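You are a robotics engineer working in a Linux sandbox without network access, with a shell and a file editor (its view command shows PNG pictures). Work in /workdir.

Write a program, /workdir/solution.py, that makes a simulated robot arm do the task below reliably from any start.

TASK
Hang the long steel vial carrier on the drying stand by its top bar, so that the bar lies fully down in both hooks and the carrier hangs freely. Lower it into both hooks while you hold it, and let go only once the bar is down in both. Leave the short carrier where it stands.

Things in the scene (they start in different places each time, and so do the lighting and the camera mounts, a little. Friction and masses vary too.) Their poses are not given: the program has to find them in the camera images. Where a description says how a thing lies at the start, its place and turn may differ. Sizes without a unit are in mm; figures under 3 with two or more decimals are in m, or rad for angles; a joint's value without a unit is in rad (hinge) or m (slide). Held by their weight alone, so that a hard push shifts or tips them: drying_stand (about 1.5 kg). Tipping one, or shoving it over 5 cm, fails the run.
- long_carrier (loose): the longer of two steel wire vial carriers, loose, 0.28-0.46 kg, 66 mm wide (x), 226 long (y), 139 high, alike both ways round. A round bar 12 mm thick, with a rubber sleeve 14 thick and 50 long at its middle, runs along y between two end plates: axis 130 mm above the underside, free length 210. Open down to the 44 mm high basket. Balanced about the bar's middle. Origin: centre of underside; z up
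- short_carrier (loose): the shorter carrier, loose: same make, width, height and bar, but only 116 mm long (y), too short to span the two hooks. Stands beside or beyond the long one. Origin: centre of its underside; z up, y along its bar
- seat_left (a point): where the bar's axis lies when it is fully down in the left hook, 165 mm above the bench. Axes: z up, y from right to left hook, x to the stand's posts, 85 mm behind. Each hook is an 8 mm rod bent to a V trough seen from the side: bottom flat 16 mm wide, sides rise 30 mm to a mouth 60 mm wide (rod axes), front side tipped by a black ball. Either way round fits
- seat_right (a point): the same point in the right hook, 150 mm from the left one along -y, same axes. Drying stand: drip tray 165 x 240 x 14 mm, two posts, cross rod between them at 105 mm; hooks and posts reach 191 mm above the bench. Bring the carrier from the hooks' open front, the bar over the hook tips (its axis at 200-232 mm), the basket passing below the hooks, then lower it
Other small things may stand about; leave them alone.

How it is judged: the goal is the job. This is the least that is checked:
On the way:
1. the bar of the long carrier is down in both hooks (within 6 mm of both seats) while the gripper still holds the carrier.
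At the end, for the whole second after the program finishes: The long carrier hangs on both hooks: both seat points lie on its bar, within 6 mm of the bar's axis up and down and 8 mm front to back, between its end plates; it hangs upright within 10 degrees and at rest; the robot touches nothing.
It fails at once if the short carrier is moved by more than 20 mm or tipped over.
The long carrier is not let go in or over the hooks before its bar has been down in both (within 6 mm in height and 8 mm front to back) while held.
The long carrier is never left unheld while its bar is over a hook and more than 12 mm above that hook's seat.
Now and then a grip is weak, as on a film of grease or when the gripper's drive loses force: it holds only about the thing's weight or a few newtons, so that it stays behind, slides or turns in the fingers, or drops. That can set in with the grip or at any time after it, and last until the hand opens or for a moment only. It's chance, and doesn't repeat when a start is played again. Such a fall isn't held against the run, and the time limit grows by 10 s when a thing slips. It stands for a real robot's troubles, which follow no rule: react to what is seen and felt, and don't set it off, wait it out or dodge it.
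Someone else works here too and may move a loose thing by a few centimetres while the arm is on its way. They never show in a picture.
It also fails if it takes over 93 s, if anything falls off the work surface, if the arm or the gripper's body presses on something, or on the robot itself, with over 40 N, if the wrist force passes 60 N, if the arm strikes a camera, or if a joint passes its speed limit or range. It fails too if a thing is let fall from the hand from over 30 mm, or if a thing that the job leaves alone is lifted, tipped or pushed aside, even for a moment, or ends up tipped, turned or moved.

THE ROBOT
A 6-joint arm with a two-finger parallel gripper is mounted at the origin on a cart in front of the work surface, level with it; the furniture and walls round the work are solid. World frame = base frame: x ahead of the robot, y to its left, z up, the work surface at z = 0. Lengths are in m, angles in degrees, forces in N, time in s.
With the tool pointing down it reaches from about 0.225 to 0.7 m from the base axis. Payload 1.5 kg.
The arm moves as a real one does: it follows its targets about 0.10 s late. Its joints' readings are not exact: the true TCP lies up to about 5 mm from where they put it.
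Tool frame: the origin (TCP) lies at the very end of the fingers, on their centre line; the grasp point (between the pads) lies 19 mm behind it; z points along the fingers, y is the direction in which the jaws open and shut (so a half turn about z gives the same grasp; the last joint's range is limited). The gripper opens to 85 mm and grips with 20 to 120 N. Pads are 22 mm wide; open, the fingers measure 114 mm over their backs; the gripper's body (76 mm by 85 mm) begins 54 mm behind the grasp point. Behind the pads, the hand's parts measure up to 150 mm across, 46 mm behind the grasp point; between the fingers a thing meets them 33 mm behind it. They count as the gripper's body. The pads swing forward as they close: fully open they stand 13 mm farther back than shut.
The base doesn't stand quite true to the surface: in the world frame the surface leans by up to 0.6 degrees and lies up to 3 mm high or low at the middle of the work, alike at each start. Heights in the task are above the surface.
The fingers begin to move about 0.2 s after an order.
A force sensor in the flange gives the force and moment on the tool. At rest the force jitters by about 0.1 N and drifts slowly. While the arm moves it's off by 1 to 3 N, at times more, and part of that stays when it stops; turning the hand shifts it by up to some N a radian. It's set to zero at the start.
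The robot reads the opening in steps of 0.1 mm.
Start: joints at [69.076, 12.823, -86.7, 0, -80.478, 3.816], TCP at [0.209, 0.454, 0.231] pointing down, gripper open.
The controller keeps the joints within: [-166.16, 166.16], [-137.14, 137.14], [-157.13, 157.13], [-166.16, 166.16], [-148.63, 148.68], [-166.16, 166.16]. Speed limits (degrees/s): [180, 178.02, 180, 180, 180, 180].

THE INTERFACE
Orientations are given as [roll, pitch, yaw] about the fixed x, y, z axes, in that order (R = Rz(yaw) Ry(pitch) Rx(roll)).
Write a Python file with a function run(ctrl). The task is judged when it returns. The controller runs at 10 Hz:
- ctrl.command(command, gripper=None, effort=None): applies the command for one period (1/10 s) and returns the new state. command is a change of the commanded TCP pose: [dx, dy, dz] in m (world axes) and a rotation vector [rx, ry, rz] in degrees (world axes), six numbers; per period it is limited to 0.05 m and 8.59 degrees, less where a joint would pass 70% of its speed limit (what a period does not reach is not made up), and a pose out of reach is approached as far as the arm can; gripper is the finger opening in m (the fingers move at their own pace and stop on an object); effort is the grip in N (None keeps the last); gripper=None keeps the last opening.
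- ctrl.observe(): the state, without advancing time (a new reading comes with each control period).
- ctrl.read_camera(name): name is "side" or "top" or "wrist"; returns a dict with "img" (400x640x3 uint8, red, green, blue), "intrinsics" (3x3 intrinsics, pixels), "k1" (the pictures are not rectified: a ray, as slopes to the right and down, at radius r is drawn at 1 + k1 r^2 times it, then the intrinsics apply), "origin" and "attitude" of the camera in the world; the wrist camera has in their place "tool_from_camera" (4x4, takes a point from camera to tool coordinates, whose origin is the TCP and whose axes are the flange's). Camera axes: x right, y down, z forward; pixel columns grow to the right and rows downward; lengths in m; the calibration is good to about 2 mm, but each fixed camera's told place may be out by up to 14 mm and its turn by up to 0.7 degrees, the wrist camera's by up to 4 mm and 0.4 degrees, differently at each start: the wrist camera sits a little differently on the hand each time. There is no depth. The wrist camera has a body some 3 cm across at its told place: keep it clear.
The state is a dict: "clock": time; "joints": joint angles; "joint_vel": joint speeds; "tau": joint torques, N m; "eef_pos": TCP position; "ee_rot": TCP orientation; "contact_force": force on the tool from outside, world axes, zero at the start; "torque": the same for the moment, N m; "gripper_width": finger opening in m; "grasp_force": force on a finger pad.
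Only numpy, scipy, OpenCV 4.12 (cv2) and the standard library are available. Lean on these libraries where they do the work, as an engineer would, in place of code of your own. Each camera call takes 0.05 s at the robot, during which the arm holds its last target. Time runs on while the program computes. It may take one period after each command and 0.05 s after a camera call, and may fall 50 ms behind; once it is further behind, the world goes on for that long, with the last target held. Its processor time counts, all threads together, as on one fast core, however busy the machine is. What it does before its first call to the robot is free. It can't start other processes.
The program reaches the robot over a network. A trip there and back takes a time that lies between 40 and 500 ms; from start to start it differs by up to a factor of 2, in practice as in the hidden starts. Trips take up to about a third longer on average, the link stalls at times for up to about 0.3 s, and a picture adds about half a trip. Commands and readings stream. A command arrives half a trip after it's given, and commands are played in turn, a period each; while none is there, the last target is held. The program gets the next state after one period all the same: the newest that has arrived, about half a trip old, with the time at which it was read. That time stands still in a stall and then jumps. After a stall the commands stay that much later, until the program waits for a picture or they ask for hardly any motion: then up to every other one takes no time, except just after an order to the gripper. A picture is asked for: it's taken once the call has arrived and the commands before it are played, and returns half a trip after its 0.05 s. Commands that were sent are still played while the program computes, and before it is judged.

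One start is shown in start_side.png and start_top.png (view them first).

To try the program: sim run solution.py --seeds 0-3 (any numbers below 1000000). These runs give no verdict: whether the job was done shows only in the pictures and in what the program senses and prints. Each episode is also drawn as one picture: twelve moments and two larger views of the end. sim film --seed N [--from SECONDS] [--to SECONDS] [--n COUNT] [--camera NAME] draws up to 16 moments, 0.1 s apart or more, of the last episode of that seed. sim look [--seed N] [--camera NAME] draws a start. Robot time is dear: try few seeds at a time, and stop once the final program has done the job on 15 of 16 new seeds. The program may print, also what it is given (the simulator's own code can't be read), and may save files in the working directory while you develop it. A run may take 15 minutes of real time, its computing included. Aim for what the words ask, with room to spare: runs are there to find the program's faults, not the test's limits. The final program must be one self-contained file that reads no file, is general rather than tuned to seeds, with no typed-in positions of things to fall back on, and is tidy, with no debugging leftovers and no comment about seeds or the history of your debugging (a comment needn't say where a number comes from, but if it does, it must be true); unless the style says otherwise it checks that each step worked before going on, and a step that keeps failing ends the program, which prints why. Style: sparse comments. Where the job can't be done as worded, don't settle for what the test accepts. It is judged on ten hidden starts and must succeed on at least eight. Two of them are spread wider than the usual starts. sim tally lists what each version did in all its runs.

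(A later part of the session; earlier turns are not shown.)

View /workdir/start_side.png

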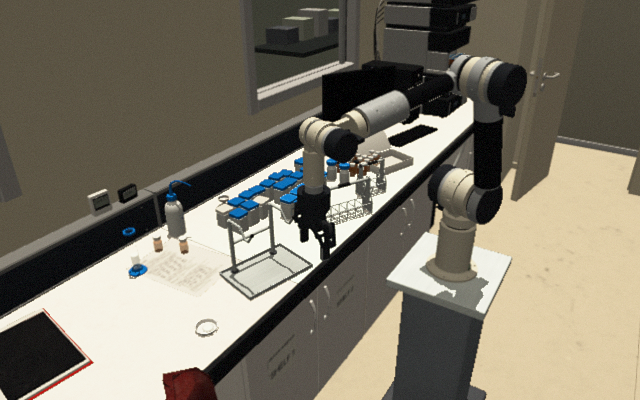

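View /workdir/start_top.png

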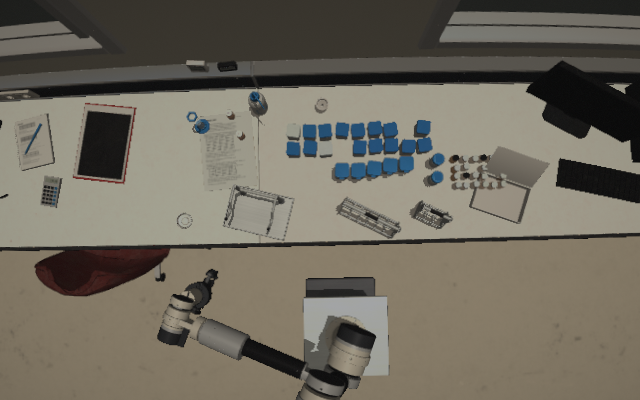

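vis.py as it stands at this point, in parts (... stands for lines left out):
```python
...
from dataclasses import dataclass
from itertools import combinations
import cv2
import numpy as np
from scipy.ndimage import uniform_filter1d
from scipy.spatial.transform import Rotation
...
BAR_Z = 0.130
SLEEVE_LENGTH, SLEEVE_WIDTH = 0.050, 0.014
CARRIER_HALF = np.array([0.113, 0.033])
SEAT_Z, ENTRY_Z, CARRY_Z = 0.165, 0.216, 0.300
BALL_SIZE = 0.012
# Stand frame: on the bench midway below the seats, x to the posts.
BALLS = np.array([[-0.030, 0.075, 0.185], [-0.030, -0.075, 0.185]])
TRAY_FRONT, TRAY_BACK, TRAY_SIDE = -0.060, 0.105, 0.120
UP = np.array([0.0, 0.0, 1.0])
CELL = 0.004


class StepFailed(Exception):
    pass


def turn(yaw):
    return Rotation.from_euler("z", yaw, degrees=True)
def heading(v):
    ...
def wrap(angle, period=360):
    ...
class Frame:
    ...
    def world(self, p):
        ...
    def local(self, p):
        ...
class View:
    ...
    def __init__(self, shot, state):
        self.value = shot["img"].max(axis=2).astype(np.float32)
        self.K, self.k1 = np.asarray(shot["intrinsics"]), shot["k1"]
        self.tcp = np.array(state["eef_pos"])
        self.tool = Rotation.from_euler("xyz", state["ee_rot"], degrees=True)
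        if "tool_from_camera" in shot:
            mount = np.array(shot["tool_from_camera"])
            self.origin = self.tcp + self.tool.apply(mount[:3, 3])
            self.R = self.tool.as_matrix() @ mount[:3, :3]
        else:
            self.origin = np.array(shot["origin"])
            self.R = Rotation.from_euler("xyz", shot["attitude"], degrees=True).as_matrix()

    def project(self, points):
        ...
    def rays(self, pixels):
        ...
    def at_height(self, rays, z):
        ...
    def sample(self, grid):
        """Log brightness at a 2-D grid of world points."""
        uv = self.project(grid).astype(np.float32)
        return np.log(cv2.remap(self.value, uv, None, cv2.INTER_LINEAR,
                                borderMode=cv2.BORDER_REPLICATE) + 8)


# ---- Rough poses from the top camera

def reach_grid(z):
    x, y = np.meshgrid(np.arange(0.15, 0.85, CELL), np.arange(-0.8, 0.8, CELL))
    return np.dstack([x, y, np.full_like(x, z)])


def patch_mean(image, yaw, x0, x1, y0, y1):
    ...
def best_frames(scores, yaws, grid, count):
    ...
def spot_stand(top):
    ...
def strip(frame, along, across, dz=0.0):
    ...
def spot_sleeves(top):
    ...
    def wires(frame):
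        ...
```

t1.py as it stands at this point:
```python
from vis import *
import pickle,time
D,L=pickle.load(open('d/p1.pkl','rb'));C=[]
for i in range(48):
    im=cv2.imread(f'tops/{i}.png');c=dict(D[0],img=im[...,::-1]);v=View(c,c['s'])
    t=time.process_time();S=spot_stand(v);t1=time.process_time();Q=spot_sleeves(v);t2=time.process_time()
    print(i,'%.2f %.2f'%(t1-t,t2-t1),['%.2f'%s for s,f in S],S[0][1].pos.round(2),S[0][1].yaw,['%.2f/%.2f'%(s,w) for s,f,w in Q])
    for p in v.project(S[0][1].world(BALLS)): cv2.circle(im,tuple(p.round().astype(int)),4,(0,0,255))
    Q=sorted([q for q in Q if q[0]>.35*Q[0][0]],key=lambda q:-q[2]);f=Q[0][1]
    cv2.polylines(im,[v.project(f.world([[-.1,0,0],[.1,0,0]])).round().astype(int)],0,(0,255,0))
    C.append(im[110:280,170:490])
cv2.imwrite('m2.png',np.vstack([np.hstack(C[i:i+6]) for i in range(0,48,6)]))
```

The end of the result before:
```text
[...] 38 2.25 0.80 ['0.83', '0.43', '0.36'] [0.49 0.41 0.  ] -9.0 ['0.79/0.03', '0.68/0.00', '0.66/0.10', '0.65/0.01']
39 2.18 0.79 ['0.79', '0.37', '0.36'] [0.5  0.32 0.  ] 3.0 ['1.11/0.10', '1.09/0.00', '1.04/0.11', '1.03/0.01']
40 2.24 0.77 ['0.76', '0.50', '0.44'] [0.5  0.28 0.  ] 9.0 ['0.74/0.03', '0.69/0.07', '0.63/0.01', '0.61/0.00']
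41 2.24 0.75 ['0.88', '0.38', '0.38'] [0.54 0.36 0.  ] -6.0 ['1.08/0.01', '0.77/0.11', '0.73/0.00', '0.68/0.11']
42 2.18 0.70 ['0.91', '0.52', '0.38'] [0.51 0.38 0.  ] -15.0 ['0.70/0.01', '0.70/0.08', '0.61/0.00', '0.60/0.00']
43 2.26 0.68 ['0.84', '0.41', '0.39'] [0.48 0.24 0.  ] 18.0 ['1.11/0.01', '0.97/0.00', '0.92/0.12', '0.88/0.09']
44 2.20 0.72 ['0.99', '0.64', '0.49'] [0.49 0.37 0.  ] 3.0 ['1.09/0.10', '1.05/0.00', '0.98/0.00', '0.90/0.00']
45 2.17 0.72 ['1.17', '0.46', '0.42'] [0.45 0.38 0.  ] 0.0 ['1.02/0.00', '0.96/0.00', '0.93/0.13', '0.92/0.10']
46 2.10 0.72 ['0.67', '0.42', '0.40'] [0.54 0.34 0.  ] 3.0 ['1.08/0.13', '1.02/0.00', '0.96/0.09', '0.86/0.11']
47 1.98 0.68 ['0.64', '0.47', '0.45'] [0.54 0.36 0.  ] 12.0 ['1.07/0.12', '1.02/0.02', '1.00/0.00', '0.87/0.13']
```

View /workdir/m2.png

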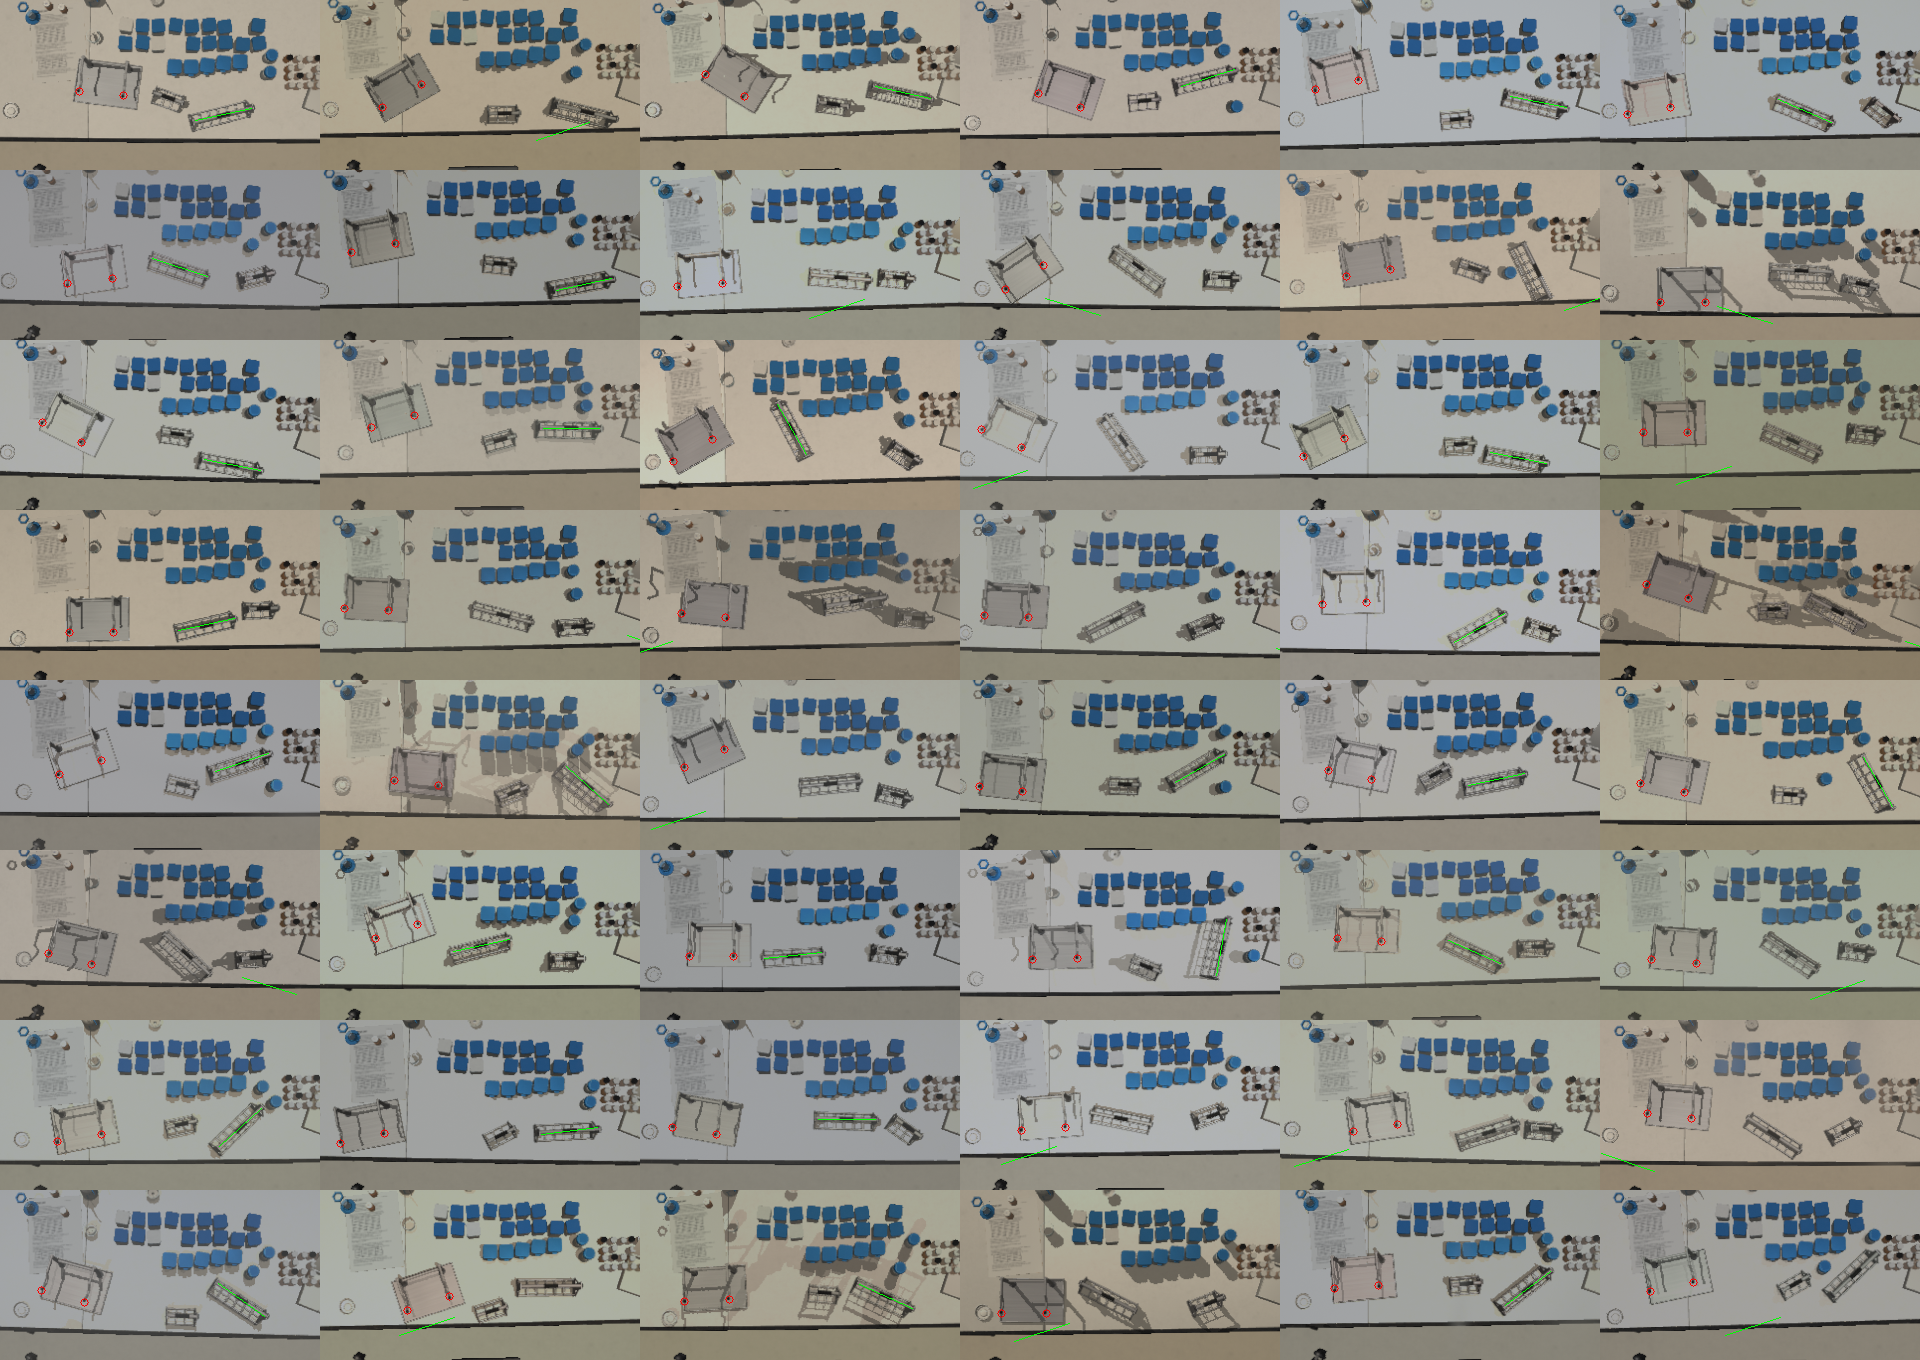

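```bash
cd /workdir; python3 - <<'E'
s=open('vis.py').read()
s=s[:s.index('# ---- Rough poses')]
s+='''# ---- Black features: the sleeves and the balls on the hook tips

@dataclass
class Blob:
    view: View
    ray: np.ndarray
    outline: np.ndarray
    contrast: float

    def at_height(self, z):
        return self.view.at_height(self.ray, z)

    def shape(self, z):
        """Centre and direction, length and width, supposing the blob lies at height z."""
        m = cv2.moments((1000 * self.view.at_height(self.outline, z)[:, :2]).astype(np.float32))
        spread, axes = np.linalg.eigh(np.array([[m["mu20"], m["mu11"]], [m["mu11"], m["mu02"]]]) / m["m00"])
        centre = np.array([m["m10"] / m["m00"] / 1000, m["m01"] / m["m00"] / 1000, z])
        pixel = (self.view.origin[2] - z) / self.view.K[0, 0]
        width, length = np.sqrt(12 * abs(spread)) / 1000 + pixel / ZOOM
        return Frame(centre, heading(axes[:, 1])), length, width


def dark_blobs(view):
    """Closed dark outlines at a range of thresholds, the sharpest first."""
    image = cv2.resize(view.image, None, fx=ZOOM, fy=ZOOM)
    image = cv2.GaussianBlur(image, (0, 0), 1.0)
    step = cv2.morphologyEx(image, cv2.MORPH_GRADIENT, np.ones((3, 3)))
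    blobs = []
    for level in np.arange(3.2, 4.7, 0.1):
        for contour in cv2.findContours(np.uint8(image < level), cv2.RETR_LIST, cv2.CHAIN_APPROX_NONE)[0]:
            area = -cv2.contourArea(contour, oriented=True)
            if not 20 < area / ZOOM ** 2 < 9000 or area < 0.85 * cv2.contourArea(cv2.convexHull(contour)):
                continue
            xy = contour[:, 0]
            if xy.min() == 0 or (xy.max(axis=0) + 1 == image.shape[::-1]).any():
                continue
            m = cv2.moments(contour)
            rays = view.rays((np.r_[[[m["m10"] / m["m00"], m["m01"] / m["m00"]]], xy] + 0.5) / ZOOM - 0.5)
            edge = step[xy[:, 1], xy[:, 0]]
            blobs.append(Blob(view, rays[0], rays[1:], (edge.mean() + np.percentile(edge, 10)) / 2))
    return sorted((b for b in blobs if b.contrast > 0.12), key=lambda b: -b.contrast)


def distinct(blobs):
    kept = []
    for blob in blobs:
        if all(np.linalg.norm(blob.ray - other.ray) > 0.02 for other in kept):
            kept.append(blob)
    return kept


def sleeve_sized(blob, z, slack):
    _, length, width = blob.shape(z)
    return abs(length / SLEEVE_LENGTH - 1) < slack and abs(width / SLEEVE_WIDTH - 1) < 1.5 * slack


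def triangulate(blobs):
    """The point nearest to the blobs' rays, and by how much the worst ray misses it."""
    across = [np.eye(3) - np.outer(b.ray, b.ray) for b in blobs]
    offsets = np.array([m @ b.view.origin for m, b in zip(across, blobs)])
    point = np.linalg.lstsq(np.vstack(across), offsets.ravel(), rcond=None)[0]
    return point, np.linalg.norm(across @ point - offsets, axis=1).max()


def strip(frame, along, across, dz=0.0):
    u, v = np.meshgrid(along, across, indexing="ij")
    return frame.world(np.c_[u.ravel(), v.ravel(), np.full(u.size, dz)]).reshape(*u.shape, 3)


# ---- Rough poses from the top camera

def reach_grid(z):
    x, y = np.meshgrid(np.arange(0.15, 0.85, CELL), np.arange(-0.8, 0.8, CELL))
    return np.dstack([x, y, np.full_like(x, z)])


def patch_mean(image, yaw, x0, x1, y0, y1):
    """Mean over a rectangle given in a frame turned by yaw, for every cell as its origin."""
    n = int(np.hypot(max(-x0, x1), max(-y0, y1)) / CELL) + 1
    x, y = np.meshgrid(*[np.arange(-n, n + 1) * CELL] * 2)
    c, s = np.cos(np.radians(yaw)), np.sin(np.radians(yaw))
    u, v = c * x + s * y, c * y - s * x
    kernel = np.clip(np.min([u - x0, x1 - u, v - y0, y1 - v], axis=0) / CELL + 0.5, 0, 1)
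    return cv2.filter2D(image, -1, (kernel / kernel.sum()).astype(np.float32))


def spot_stand(top):
    """The best few matches of the tray's outline and the two black balls."""
    tray = top.sample(reach_grid(0.012))
    gx, gy = cv2.Sobel(tray, -1, 1, 0), cv2.Sobel(tray, -1, 0, 1)
    dots = cv2.morphologyEx(top.sample(reach_grid(BALLS[0, 2])), cv2.MORPH_BLACKHAT, np.ones((5, 5)))
    dots = cv2.dilate(np.minimum(dots, 1), np.ones((3, 3)))
    yaws, scores, e = np.arange(-76, 77, 4), [], 0.005
    for yaw in yaws:
        c, s = float(np.cos(np.radians(yaw))), float(np.sin(np.radians(yaw)))
        gu, gv = abs(c * gx + s * gy), abs(c * gy - s * gx)
        edge = (gu - gv) / (gu + gv + 0.3)
        sides = [patch_mean(edge, yaw, x - e, x + e, -TRAY_SIDE, TRAY_SIDE)
                 for x in (TRAY_FRONT, TRAY_BACK)]
        sides += [patch_mean(-edge, yaw, TRAY_FRONT, TRAY_BACK, y - e, y + e)
                  for y in (-TRAY_SIDE, TRAY_SIDE)]
        balls = [patch_mean(dots, yaw, x - e, x + e, y - e, y + e) for x, y, _ in BALLS]
        scores.append(np.mean(sides, axis=0) + np.min(sides, axis=0) + 0.3 * np.min(balls, axis=0))
    grid, best, found = reach_grid(0), np.max(scores, axis=0), []
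    best[abs(np.linalg.norm(grid, axis=2) - 0.52) > 0.25] = -np.inf
    for _ in range(3):
        cell = np.unravel_index(best.argmax(), best.shape)
        found.append(Frame(grid[cell], float(yaws[np.argmax([s[cell] for s in scores])])))
        best[np.linalg.norm(grid - grid[cell], axis=2) < 0.06] = -np.inf
    return found


def spot_carriers(top):
    """Frames on the sleeves, x along the bar; the one over the longest basket comes first."""
    def wires(frame):
        along, across = np.arange(0.070, 0.105, CELL), np.arange(-0.036, 0.037, CELL)
        return min(abs(np.diff(top.sample(strip(frame, end * along, across, -0.09)))).mean()
                   for end in (-1, 1))

    blobs = distinct(b for b in dark_blobs(top) if sleeve_sized(b, BAR_Z, 0.25))
    frames = [b.shape(BAR_Z)[0] for b in blobs]
    frames = [f for f in frames if f.pos[0] > 0.2 and np.hypot(*f.pos[:2]) < 0.75]
    return sorted(frames[:2], key=wires, reverse=True) + frames[2:4]
'''
s=s.replace('self.value = shot["img"].max(axis=2).astype(np.float32)','self.image = np.log(shot["img"].max(axis=2).astype(np.float32) + 8)')
s=s.replace('''np.log(cv2.remap(self.value, uv, None, cv2.INTER_LINEAR,
                                borderMode=cv2.BORDER_REPLICATE) + 8)''','cv2.remap(self.image, uv, None, cv2.INTER_LINEAR, borderMode=cv2.BORDER_REPLICATE)')
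s=s.replace('CELL = 0.004\n','CELL = 0.004\nZOOM = 2\n')
open('vis.py','w').write(s)
E
cat > t1.py <<'E'
from vis import *
import pickle,time
D,L=pickle.load(open('d/p1.pkl','rb'));C=[]
for i in range(48):
    im=cv2.imread(f'tops/{i}.png');c=dict(D[0],img=im[...,::-1]);v=View(c,c['s'])
    t1=time.process_time();Q=spot_carriers(v);t2=time.process_time()
    print(i,'%.2f'%(t2-t1),[('%.2f %.0f %.0f'%(b.contrast,b.shape(.13)[1]*1e3,b.shape(.13)[2]*1e3)) for b in distinct(b for b in dark_blobs(v) if sleeve_sized(b, BAR_Z, 0.25)) if np.hypot(*b.at_height(.13)[:2])<.75 and b.at_height(.13)[0]>.2])
    for f,col,l in zip(Q,[(0,255,0),(0,0,255),(255,0,255),(255,0,255)],[.1,.05,.02,.02]):
      cv2.polylines(im,[v.project(f.world([[-l,0,0],[l,0,0]])).round().astype(int)],0,col)
    C.append(im[110:280,170:490])
cv2.imwrite('m2.png',np.vstack([np.hstack(C[i:i+6]) for i in range(0,48,6)]))
for c in D[3:]:
    v=View(c,c['s']);t1=time.process_time();B=distinct(dark_blobs(v));print('%.2f'%(time.process_time()-t1),[('%.2f %.1f %.1f %.1f'%(b.contrast,b.shape(.13)[1]*1e3,b.shape(.13)[2]*1e3,b.shape(.13)[0].yaw),v.project(b.at_height(0)).round().tolist()) for b in B[:4]])
E
python3 t1.py
```

View /workdir/m2.png

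```text
0 0.11 ['0.63 48 13', '0.61 50 15']
1 0.11 ['0.60 48 12', '0.58 49 15', '0.30 39 9', '0.29 38 11', '0.27 39 11', '0.17 44 10']
2 0.08 ['0.60 48 14', '0.57 46 15', '0.37 38 10', '0.34 38 11']
3 0.09 ['0.66 48 13', '0.65 48 13']
4 0.09 ['0.60 48 14', '0.57 47 14', '0.44 44 17', '0.31 39 12', '0.28 38 10']
5 0.09 ['0.60 45 10', '0.58 46 14', '0.42 38 16', '0.38 38 12', '0.38 40 10', '0.36 39 11', '0.35 38 13', '0.32 38 11']
6 0.07 ['0.45 62 12', '0.40 47 14', '0.25 38 10']
7 0.11 ['0.58 47 14', '0.54 49 14', '0.36 41 13', '0.36 39 9', '0.34 42 13']
8 0.10 ['0.60 47 13', '0.30 38 13', '0.28 38 10', '0.28 39 9', '0.28 40 10']
9 0.09 ['0.68 45 12', '0.58 62 11', '0.41 39 16', '0.33 38 11', '0.32 39 14', '0.32 38 10']
10 0.08 ['0.56 50 15', '0.34 47 13']
11 0.09 ['0.61 48 13', '0.60 49 15', '0.34 38 13', '0.33 39 12', '0.33 38 12', '0.32 40 14', '0.30 38 13', '0.30 39 13', '0.29 40 15']
12 0.09 ['0.66 48 15', '0.64 62 12', '0.62 46 13', '0.38 38 10', '0.37 38 12', '0.37 39 10', '0.35 38 10', '0.35 39 13']
13 0.06 ['0.40 50 14', '0.32 47 14', '0.19 48 15']
14 0.08 ['0.62 48 15', '0.57 47 13', '0.30 39 18']
15 0.05 ['0.39 46 12']
16 0.08 ['0.63 49 14', '0.56 45 14', '0.36 39 10', '0.35 49 12', '0.35 38 10', '0.35 38 10', '0.34 38 13', '0.33 38 12']
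17 0.06 ['0.37 49 14', '0.28 40 12', '0.27 40 10', '0.25 41 12']
18 0.09 ['0.51 48 14', '0.32 45 10', '0.22 39 10', '0.22 39 9', '0.19 38 11']
19 0.07 ['0.47 46 13', '0.31 39 11', '0.28 38 12', '0.26 40 17', '0.24 38 10']
20 0.07 ['0.41 48 12', '0.16 38 11']
21 0.07 ['0.33 47 12', '0.32 38 10', '0.26 38 12']
22 0.08 ['0.74 47 14']
23 0.09 ['0.63 62 14', '0.56 46 14', '0.52 46 13', '0.23 39 14', '0.21 40 12']
24 0.08 ['0.65 48 13', '0.41 39 10', '0.39 39 10', '0.39 39 10', '0.32 47 14']
25 0.06 ['0.45 49 14', '0.39 47 13']
26 0.07 ['0.36 53 19', '0.33 44 10']
27 0.10 ['0.59 62 12', '0.58 45 14', '0.52 44 13', '0.37 39 12', '0.37 39 11']
28 0.10 ['0.63 50 15', '0.63 48 14', '0.35 39 11', '0.33 39 11', '0.32 39 12']
29 0.10 ['0.73 48 12', '0.62 47 15']
30 0.07 ['0.55 47 12', '0.33 62 11', '0.31 39 12', '0.29 38 11', '0.28 38 12']
31 0.09 ['0.58 45 12', '0.44 39 13', '0.41 40 11', '0.41 38 10', '0.41 38 14', '0.40 39 12', '0.39 39 12']
32 0.08 ['0.59 48 14', '0.37 38 10', '0.37 41 13', '0.37 40 12', '0.34 41 14']
33 0.08 ['0.66 50 15', '0.60 47 14', '0.30 39 9']
34 0.05 ['0.33 47 14']
35 0.04 []
36 0.06 ['0.46 49 15', '0.38 45 13', '0.20 38 9']
37 0.08 ['0.65 45 13', '0.54 49 15', '0.44 42 18', '0.37 39 12', '0.37 38 11', '0.36 39 10', '0.36 39 12', '0.35 38 13', '0.32 39 13']
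38 0.06 ['0.42 48 16', '0.31 39 10', '0.30 39 14', '0.30 39 12', '0.30 39 11', '0.29 40 12', '0.29 47 13', '0.28 39 16', '0.28 40 11', '0.28 54 14', '0.28 39 12']
39 0.08 ['0.65 46 13', '0.26 43 9']
40 0.07 ['0.35 51 16', '0.26 38 13', '0.23 38 10', '0.15 44 9']
41 0.08 ['0.30 45 13']
42 0.07 ['0.35 48 14']
43 0.09 ['0.62 48 13', '0.49 47 14', '0.34 50 14']
44 0.10 ['0.65 47 13', '0.63 48 12', '0.24 38 12', '0.23 38 10', '0.23 38 12']
45 0.11 ['0.62 47 13', '0.31 39 12', '0.31 40 11', '0.30 39 13', '0.30 40 15', '0.28 38 14', '0.27 40 16', '0.27 38 10', '0.26 41 14', '0.25 38 13', '0.24 47 9']
46 0.10 ['0.62 49 15', '0.32 40 12', '0.31 44 13', '0.30 39 11', '0.28 41 12', '0.16 62 18']
47 0.11 ['0.70 47 14', '0.62 47 15', '0.31 40 12', '0.30 38 11', '0.30 40 11']
0.08 [('0.83 11.6 10.5 169.6', [261.0, 78.0]), ('0.82 11.7 10.5 57.6', [262.0, 254.0]), ('0.55 50.8 14.1 72.4', [285.0, 361.0]), ('0.33 8.6 4.5 129.0', [365.0, 196.0])]
0.09 [('0.81 12.5 11.4 54.5', [241.0, 248.0]), ('0.32 7.9 4.3 132.5', [374.0, 180.0]), ('0.21 14.0 9.0 155.9', [290.0, 328.0]), ('0.18 5.5 3.9 146.0', [624.0, 47.0])]
0.08 [('0.92 12.0 11.3 98.6', [361.0, 237.0]), ('0.36 55.2 9.3 90.3', [220.0, 276.0]), ('0.32 7.4 3.7 140.8', [444.0, 174.0]), ('0.29 6.1 3.4 142.4', [438.0, 190.0])]
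0.09 [('0.91 12.2 11.1 130.3', [176.0, 159.0]), ('0.90 12.0 11.2 -143.8', [413.0, 185.0]), ('0.61 50.4 13.9 71.8', [585.0, 169.0]), ('0.41 15.1 7.4 63.7', [459.0, 270.0])]
0.09 [('0.68 50.5 13.5 104.5', [324.0, 127.0]), ('0.53 50.4 14.1 71.4', [217.0, 298.0]), ('0.41 53.5 9.6 90.5', [396.0, 119.0]), ('0.27 13.3 5.3 161.2', [247.0, 253.0])]
0.08 [('0.77 51.3 13.3 104.7', [312.0, 208.0]), ('0.35 14.9 3.9 -164.9', [313.0, 39.0]), ('0.33 49.1 9.4 91.5', [408.0, 150.0]), ('0.29 14.0 10.0 151.3', [218.0, 353.0])]
0.08 [('0.75 51.1 14.2 104.1', [173.0, 172.0]), ('0.38 90.4 9.3 90.5', [321.0, 99.0]), ('0.23 9.6 2.8 87.6', [41.0, 219.0]), ('0.22 9.9 2.7 80.6', [40.0, 163.0])]
0.06 [('0.74 51.9 13.4 104.6', [313.0, 246.0]), ('0.33 43.4 8.4 91.0', [425.0, 172.0]), ('0.26 4.4 1.6 86.5', [102.0, 43.0]), ('0.16 9.2 1.4 85.7', [94.0, 335.0])]
0.06 [('0.39 13.5 3.4 -166.2', [364.0, 216.0]), ('0.32 44.8 9.5 90.9', [428.0, 130.0]), ('0.26 14.2 7.1 147.3', [248.0, 230.0]), ('0.23 12.7 5.3 -174.4', [369.0, 64.0])]
```

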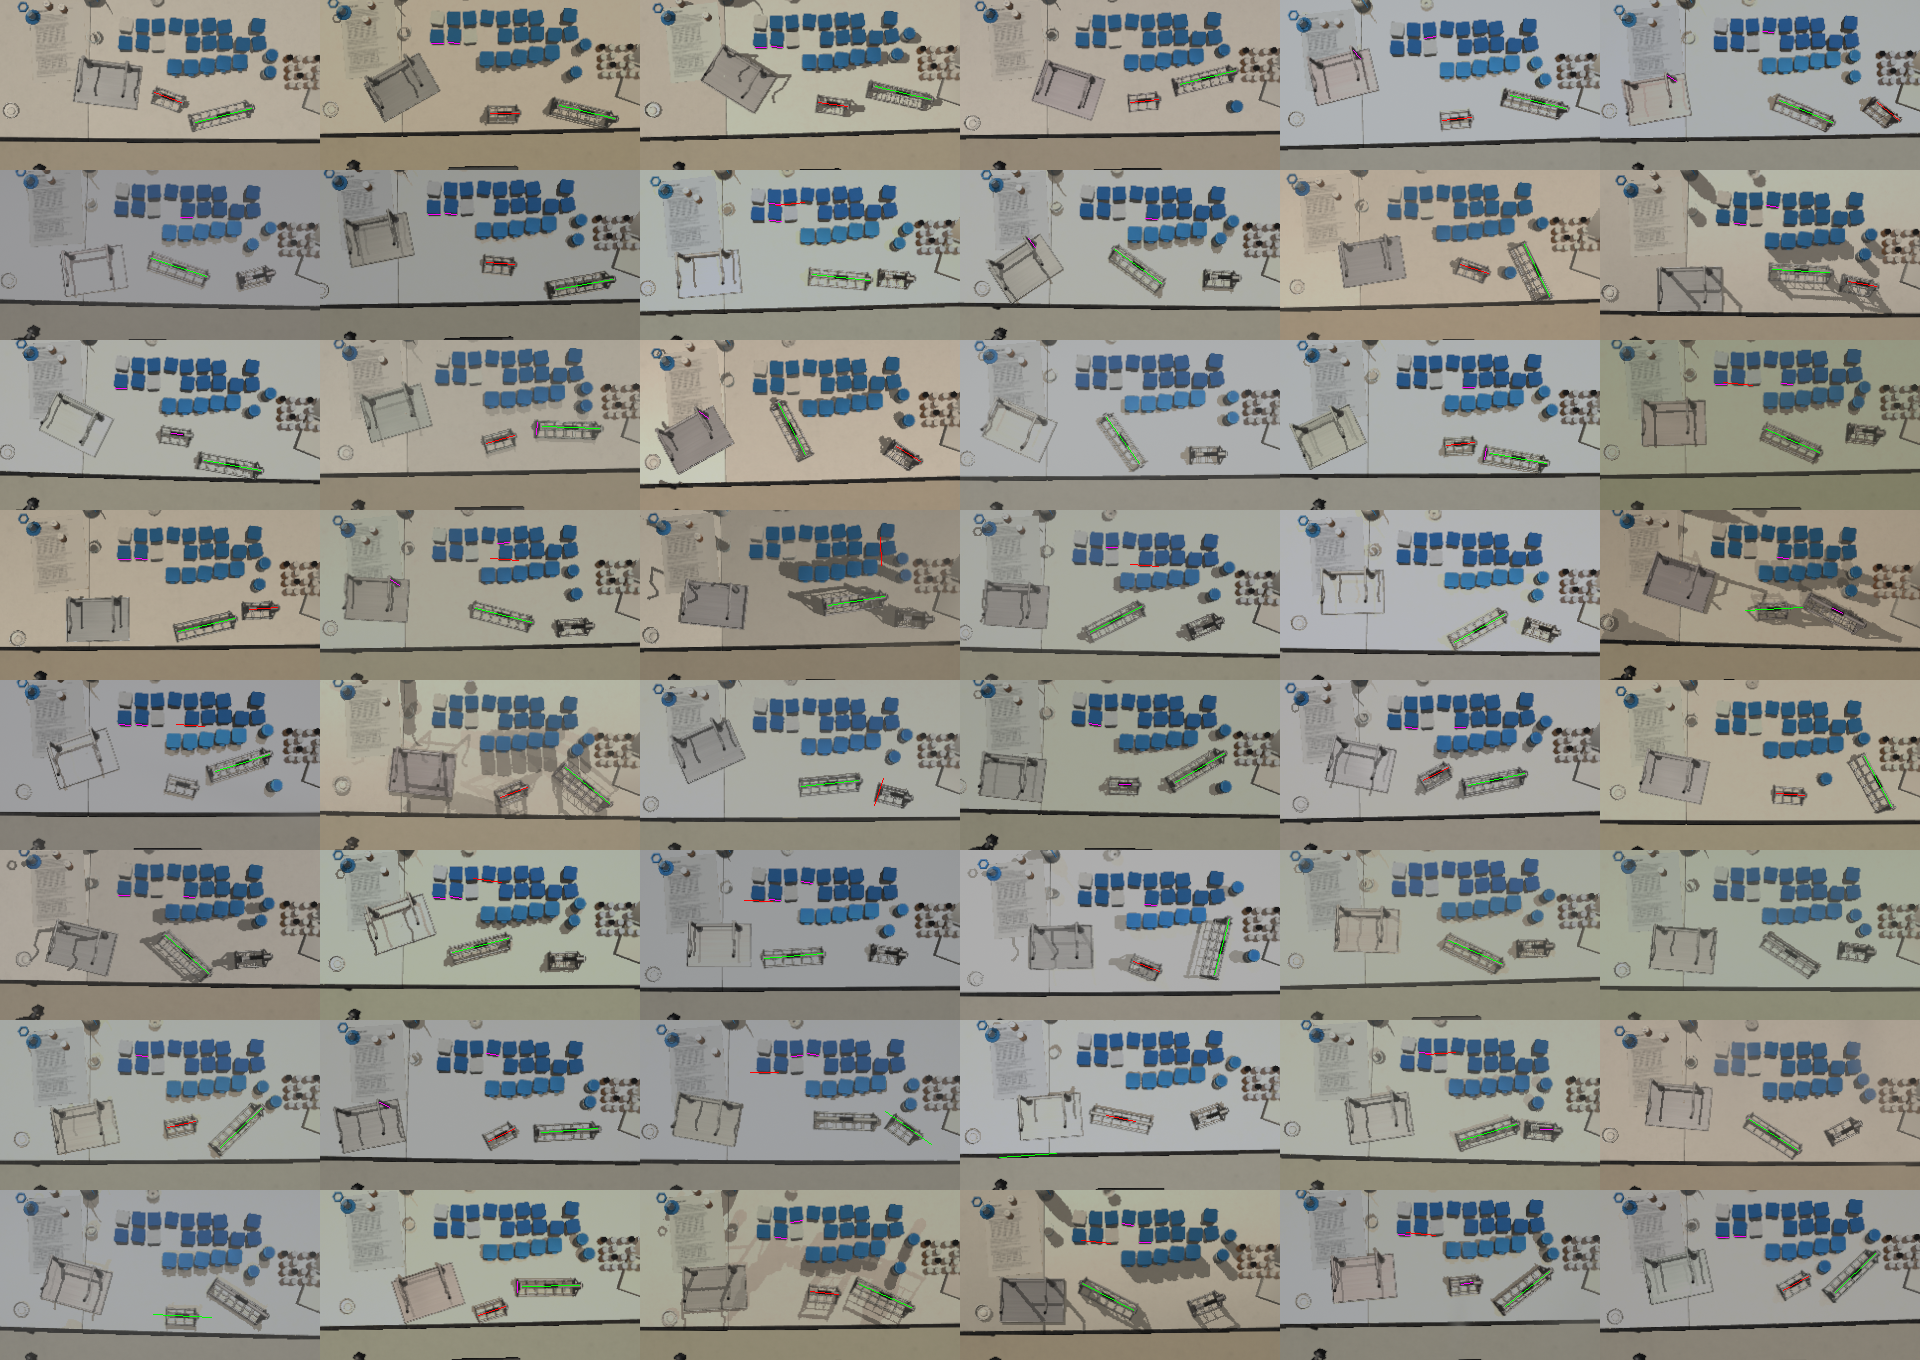

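```bash
cd /workdir; python3 - <<'E'
s=open('vis.py').read()
s=s[:s.index('    grid, best, found = reach_grid(0)')]
s=s.replace('def spot_stand(top)','''def best_frames(scores, yaws, z, count):
    grid, best, found = reach_grid(z), np.max(scores, axis=0), []
    best[abs(np.linalg.norm(grid[..., :2], axis=2) - 0.52) > 0.25] = -np.inf
    for _ in range(count):
        cell = np.unravel_index(best.argmax(), best.shape)
        found.append(Frame(grid[cell], float(yaws[np.argmax([s[cell] for s in scores])])))
        best[np.linalg.norm(grid - grid[cell], axis=2) < 0.06] = -np.inf
    return found


def spot_stand(top)''')
s+='''    return best_frames(scores, yaws, 0, 3)


def spot_carriers(top):
    """Frames on the likeliest sleeves, x along the bar; the one over the longer basket comes first."""
    image = top.sample(reach_grid(BAR_Z))
    # Dark lines much longer than a sleeve, like the bench's edge, do not count.
    short = cv2.blur(cv2.morphologyEx(image, cv2.MORPH_BLACKHAT, np.ones((19, 1))), (3, 3))
    yaws, scores = np.arange(0, 180, 6), []
    for yaw in yaws:
        around = [patch_mean(image, yaw, *box) for box in (
            (-0.025, 0.025, 0.010, 0.018), (-0.025, 0.025, -0.018, -0.010),
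            (0.029, 0.045, -0.008, 0.008), (-0.045, -0.029, -0.008, 0.008))]
        inside = [patch_mean(image, yaw, x - 0.007, x + 0.007, -0.004, 0.004) for x in (-0.014, 0, 0.014)]
        scores.append(np.minimum(np.min(around, axis=0) - np.max(inside, axis=0), 1.5 * short))

    def wires(frame):
        along, across = np.arange(0.070, 0.105, CELL), np.arange(-0.036, 0.037, CELL)
        return min(abs(np.diff(top.sample(strip(frame, end * along, across, -0.09)))).mean()
                   for end in (-1, 1))

    frames = best_frames(scores, yaws, BAR_Z, 4)
    return sorted(frames[:2], key=wires, reverse=True) + frames[2:]
'''
open('vis.py','w').write(s)
E
python3 t1.py >/dev/null
```

View /workdir/m2.png

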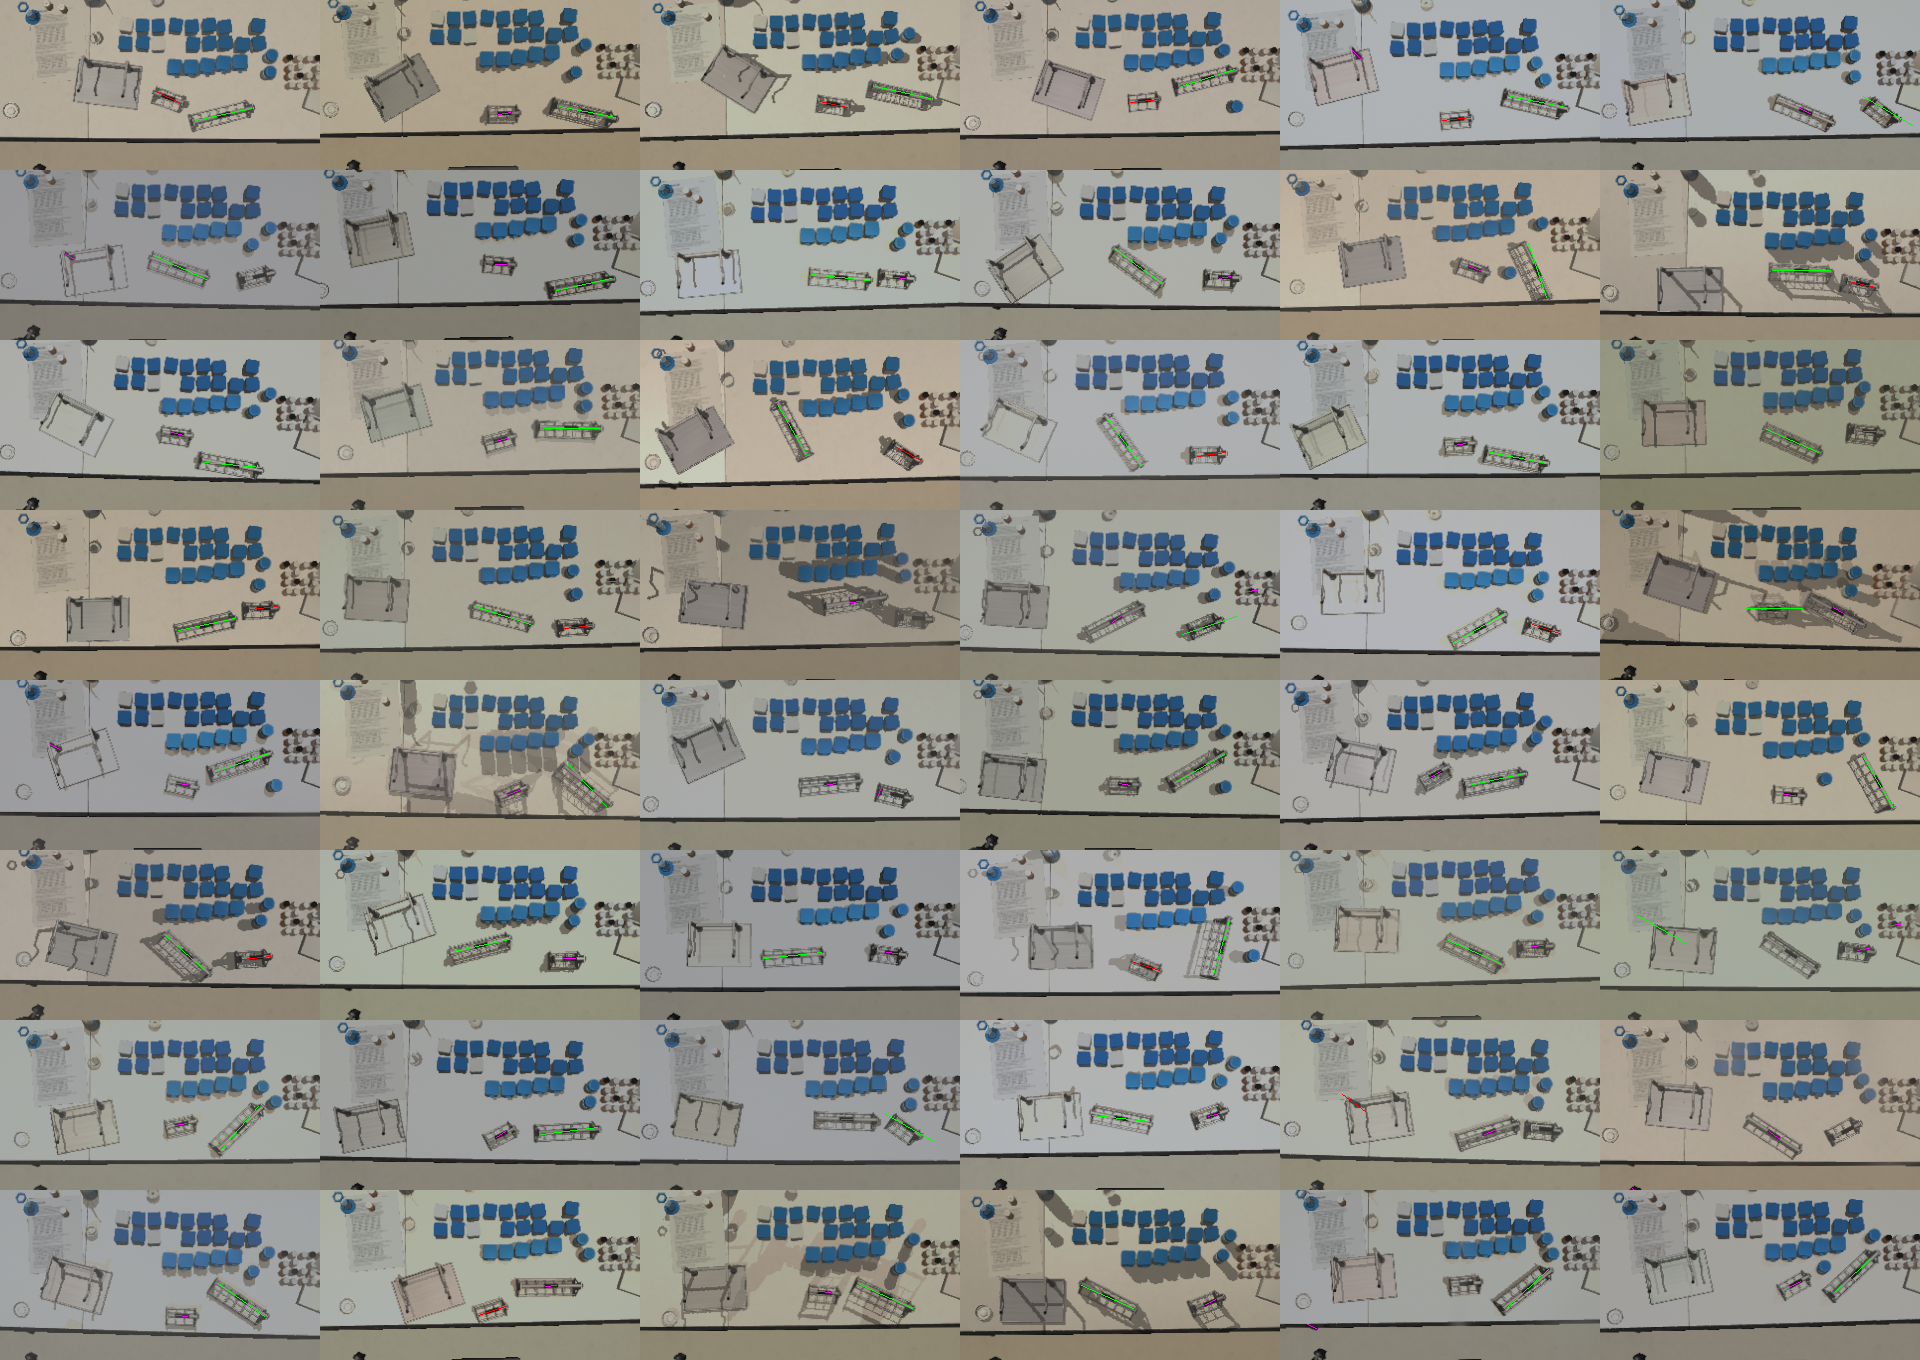

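```bash
cd /workdir; python3 - <<'E'
s=open('vis.py').read()
s=s[:s.index('def spot_carriers')]
s+='''def spot_carriers(top, stand):
    """The best few matches of a black sleeve over a long wire basket; x runs along the bar."""
    grid = reach_grid(BAR_Z)
    image, basket = top.sample(grid), top.sample(reach_grid(0.04))
    # Dark lines much longer than a sleeve, like the bench's edge, do not count.
    short = cv2.blur(cv2.morphologyEx(image, cv2.MORPH_BLACKHAT, np.ones((19, 1))), (3, 3))
    wires = np.minimum(cv2.morphologyEx(basket, cv2.MORPH_GRADIENT, np.ones((3, 3))) / 0.3, 1)
    hand = top.tcp[:2]
    on_arm = np.clip(grid[..., :2] @ hand / (hand @ hand), 0, 1.3)[..., None] * hand
    free = np.linalg.norm(grid[..., :2] - on_arm, axis=2) > 0.12
    free &= np.linalg.norm(grid[..., :2] - stand.pos[:2], axis=2) > 0.14
    yaws, scores = np.arange(0, 180, 6), []
    for yaw in yaws:
        around = [patch_mean(image, yaw, *box) for box in (
            (-0.025, 0.025, 0.010, 0.018), (-0.025, 0.025, -0.018, -0.010),
            (0.029, 0.045, -0.008, 0.008), (-0.045, -0.029, -0.008, 0.008))]
        inside = [patch_mean(image, yaw, x - 0.007, x + 0.007, -0.004, 0.004) for x in (-0.014, 0, 0.014)]
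        sleeve = np.minimum(np.min(around, axis=0) - np.max(inside, axis=0), 1.5 * short)
        ends = [patch_mean(wires, yaw, x - 0.016, x + 0.016, -0.03, 0.03) for x in (-0.09, 0.09)]
        scores.append(free * sleeve * (0.5 + np.min(ends, axis=0)))
    return best_frames(scores, yaws, BAR_Z, 3)
'''
open('vis.py','w').write(s)
s=open('t1.py').read().replace('spot_carriers(v)','spot_carriers(v,S:=spot_stand(v)[0])').replace("    C.append","    for p in v.project(S.world(BALLS)): cv2.circle(im,tuple(p.round().astype(int)),4,(0,0,255))\n    C.append");open('t1.py','w').write(s)
E
python3 t1.py | head -2
```

View /workdir/m2.png

```text
0 2.61 ['0.63 48 13', '0.61 50 15']
1 2.56 ['0.60 48 12', '0.58 49 15', '0.30 39 9', '0.29 38 11', '0.27 39 11', '0.17 44 10']
```

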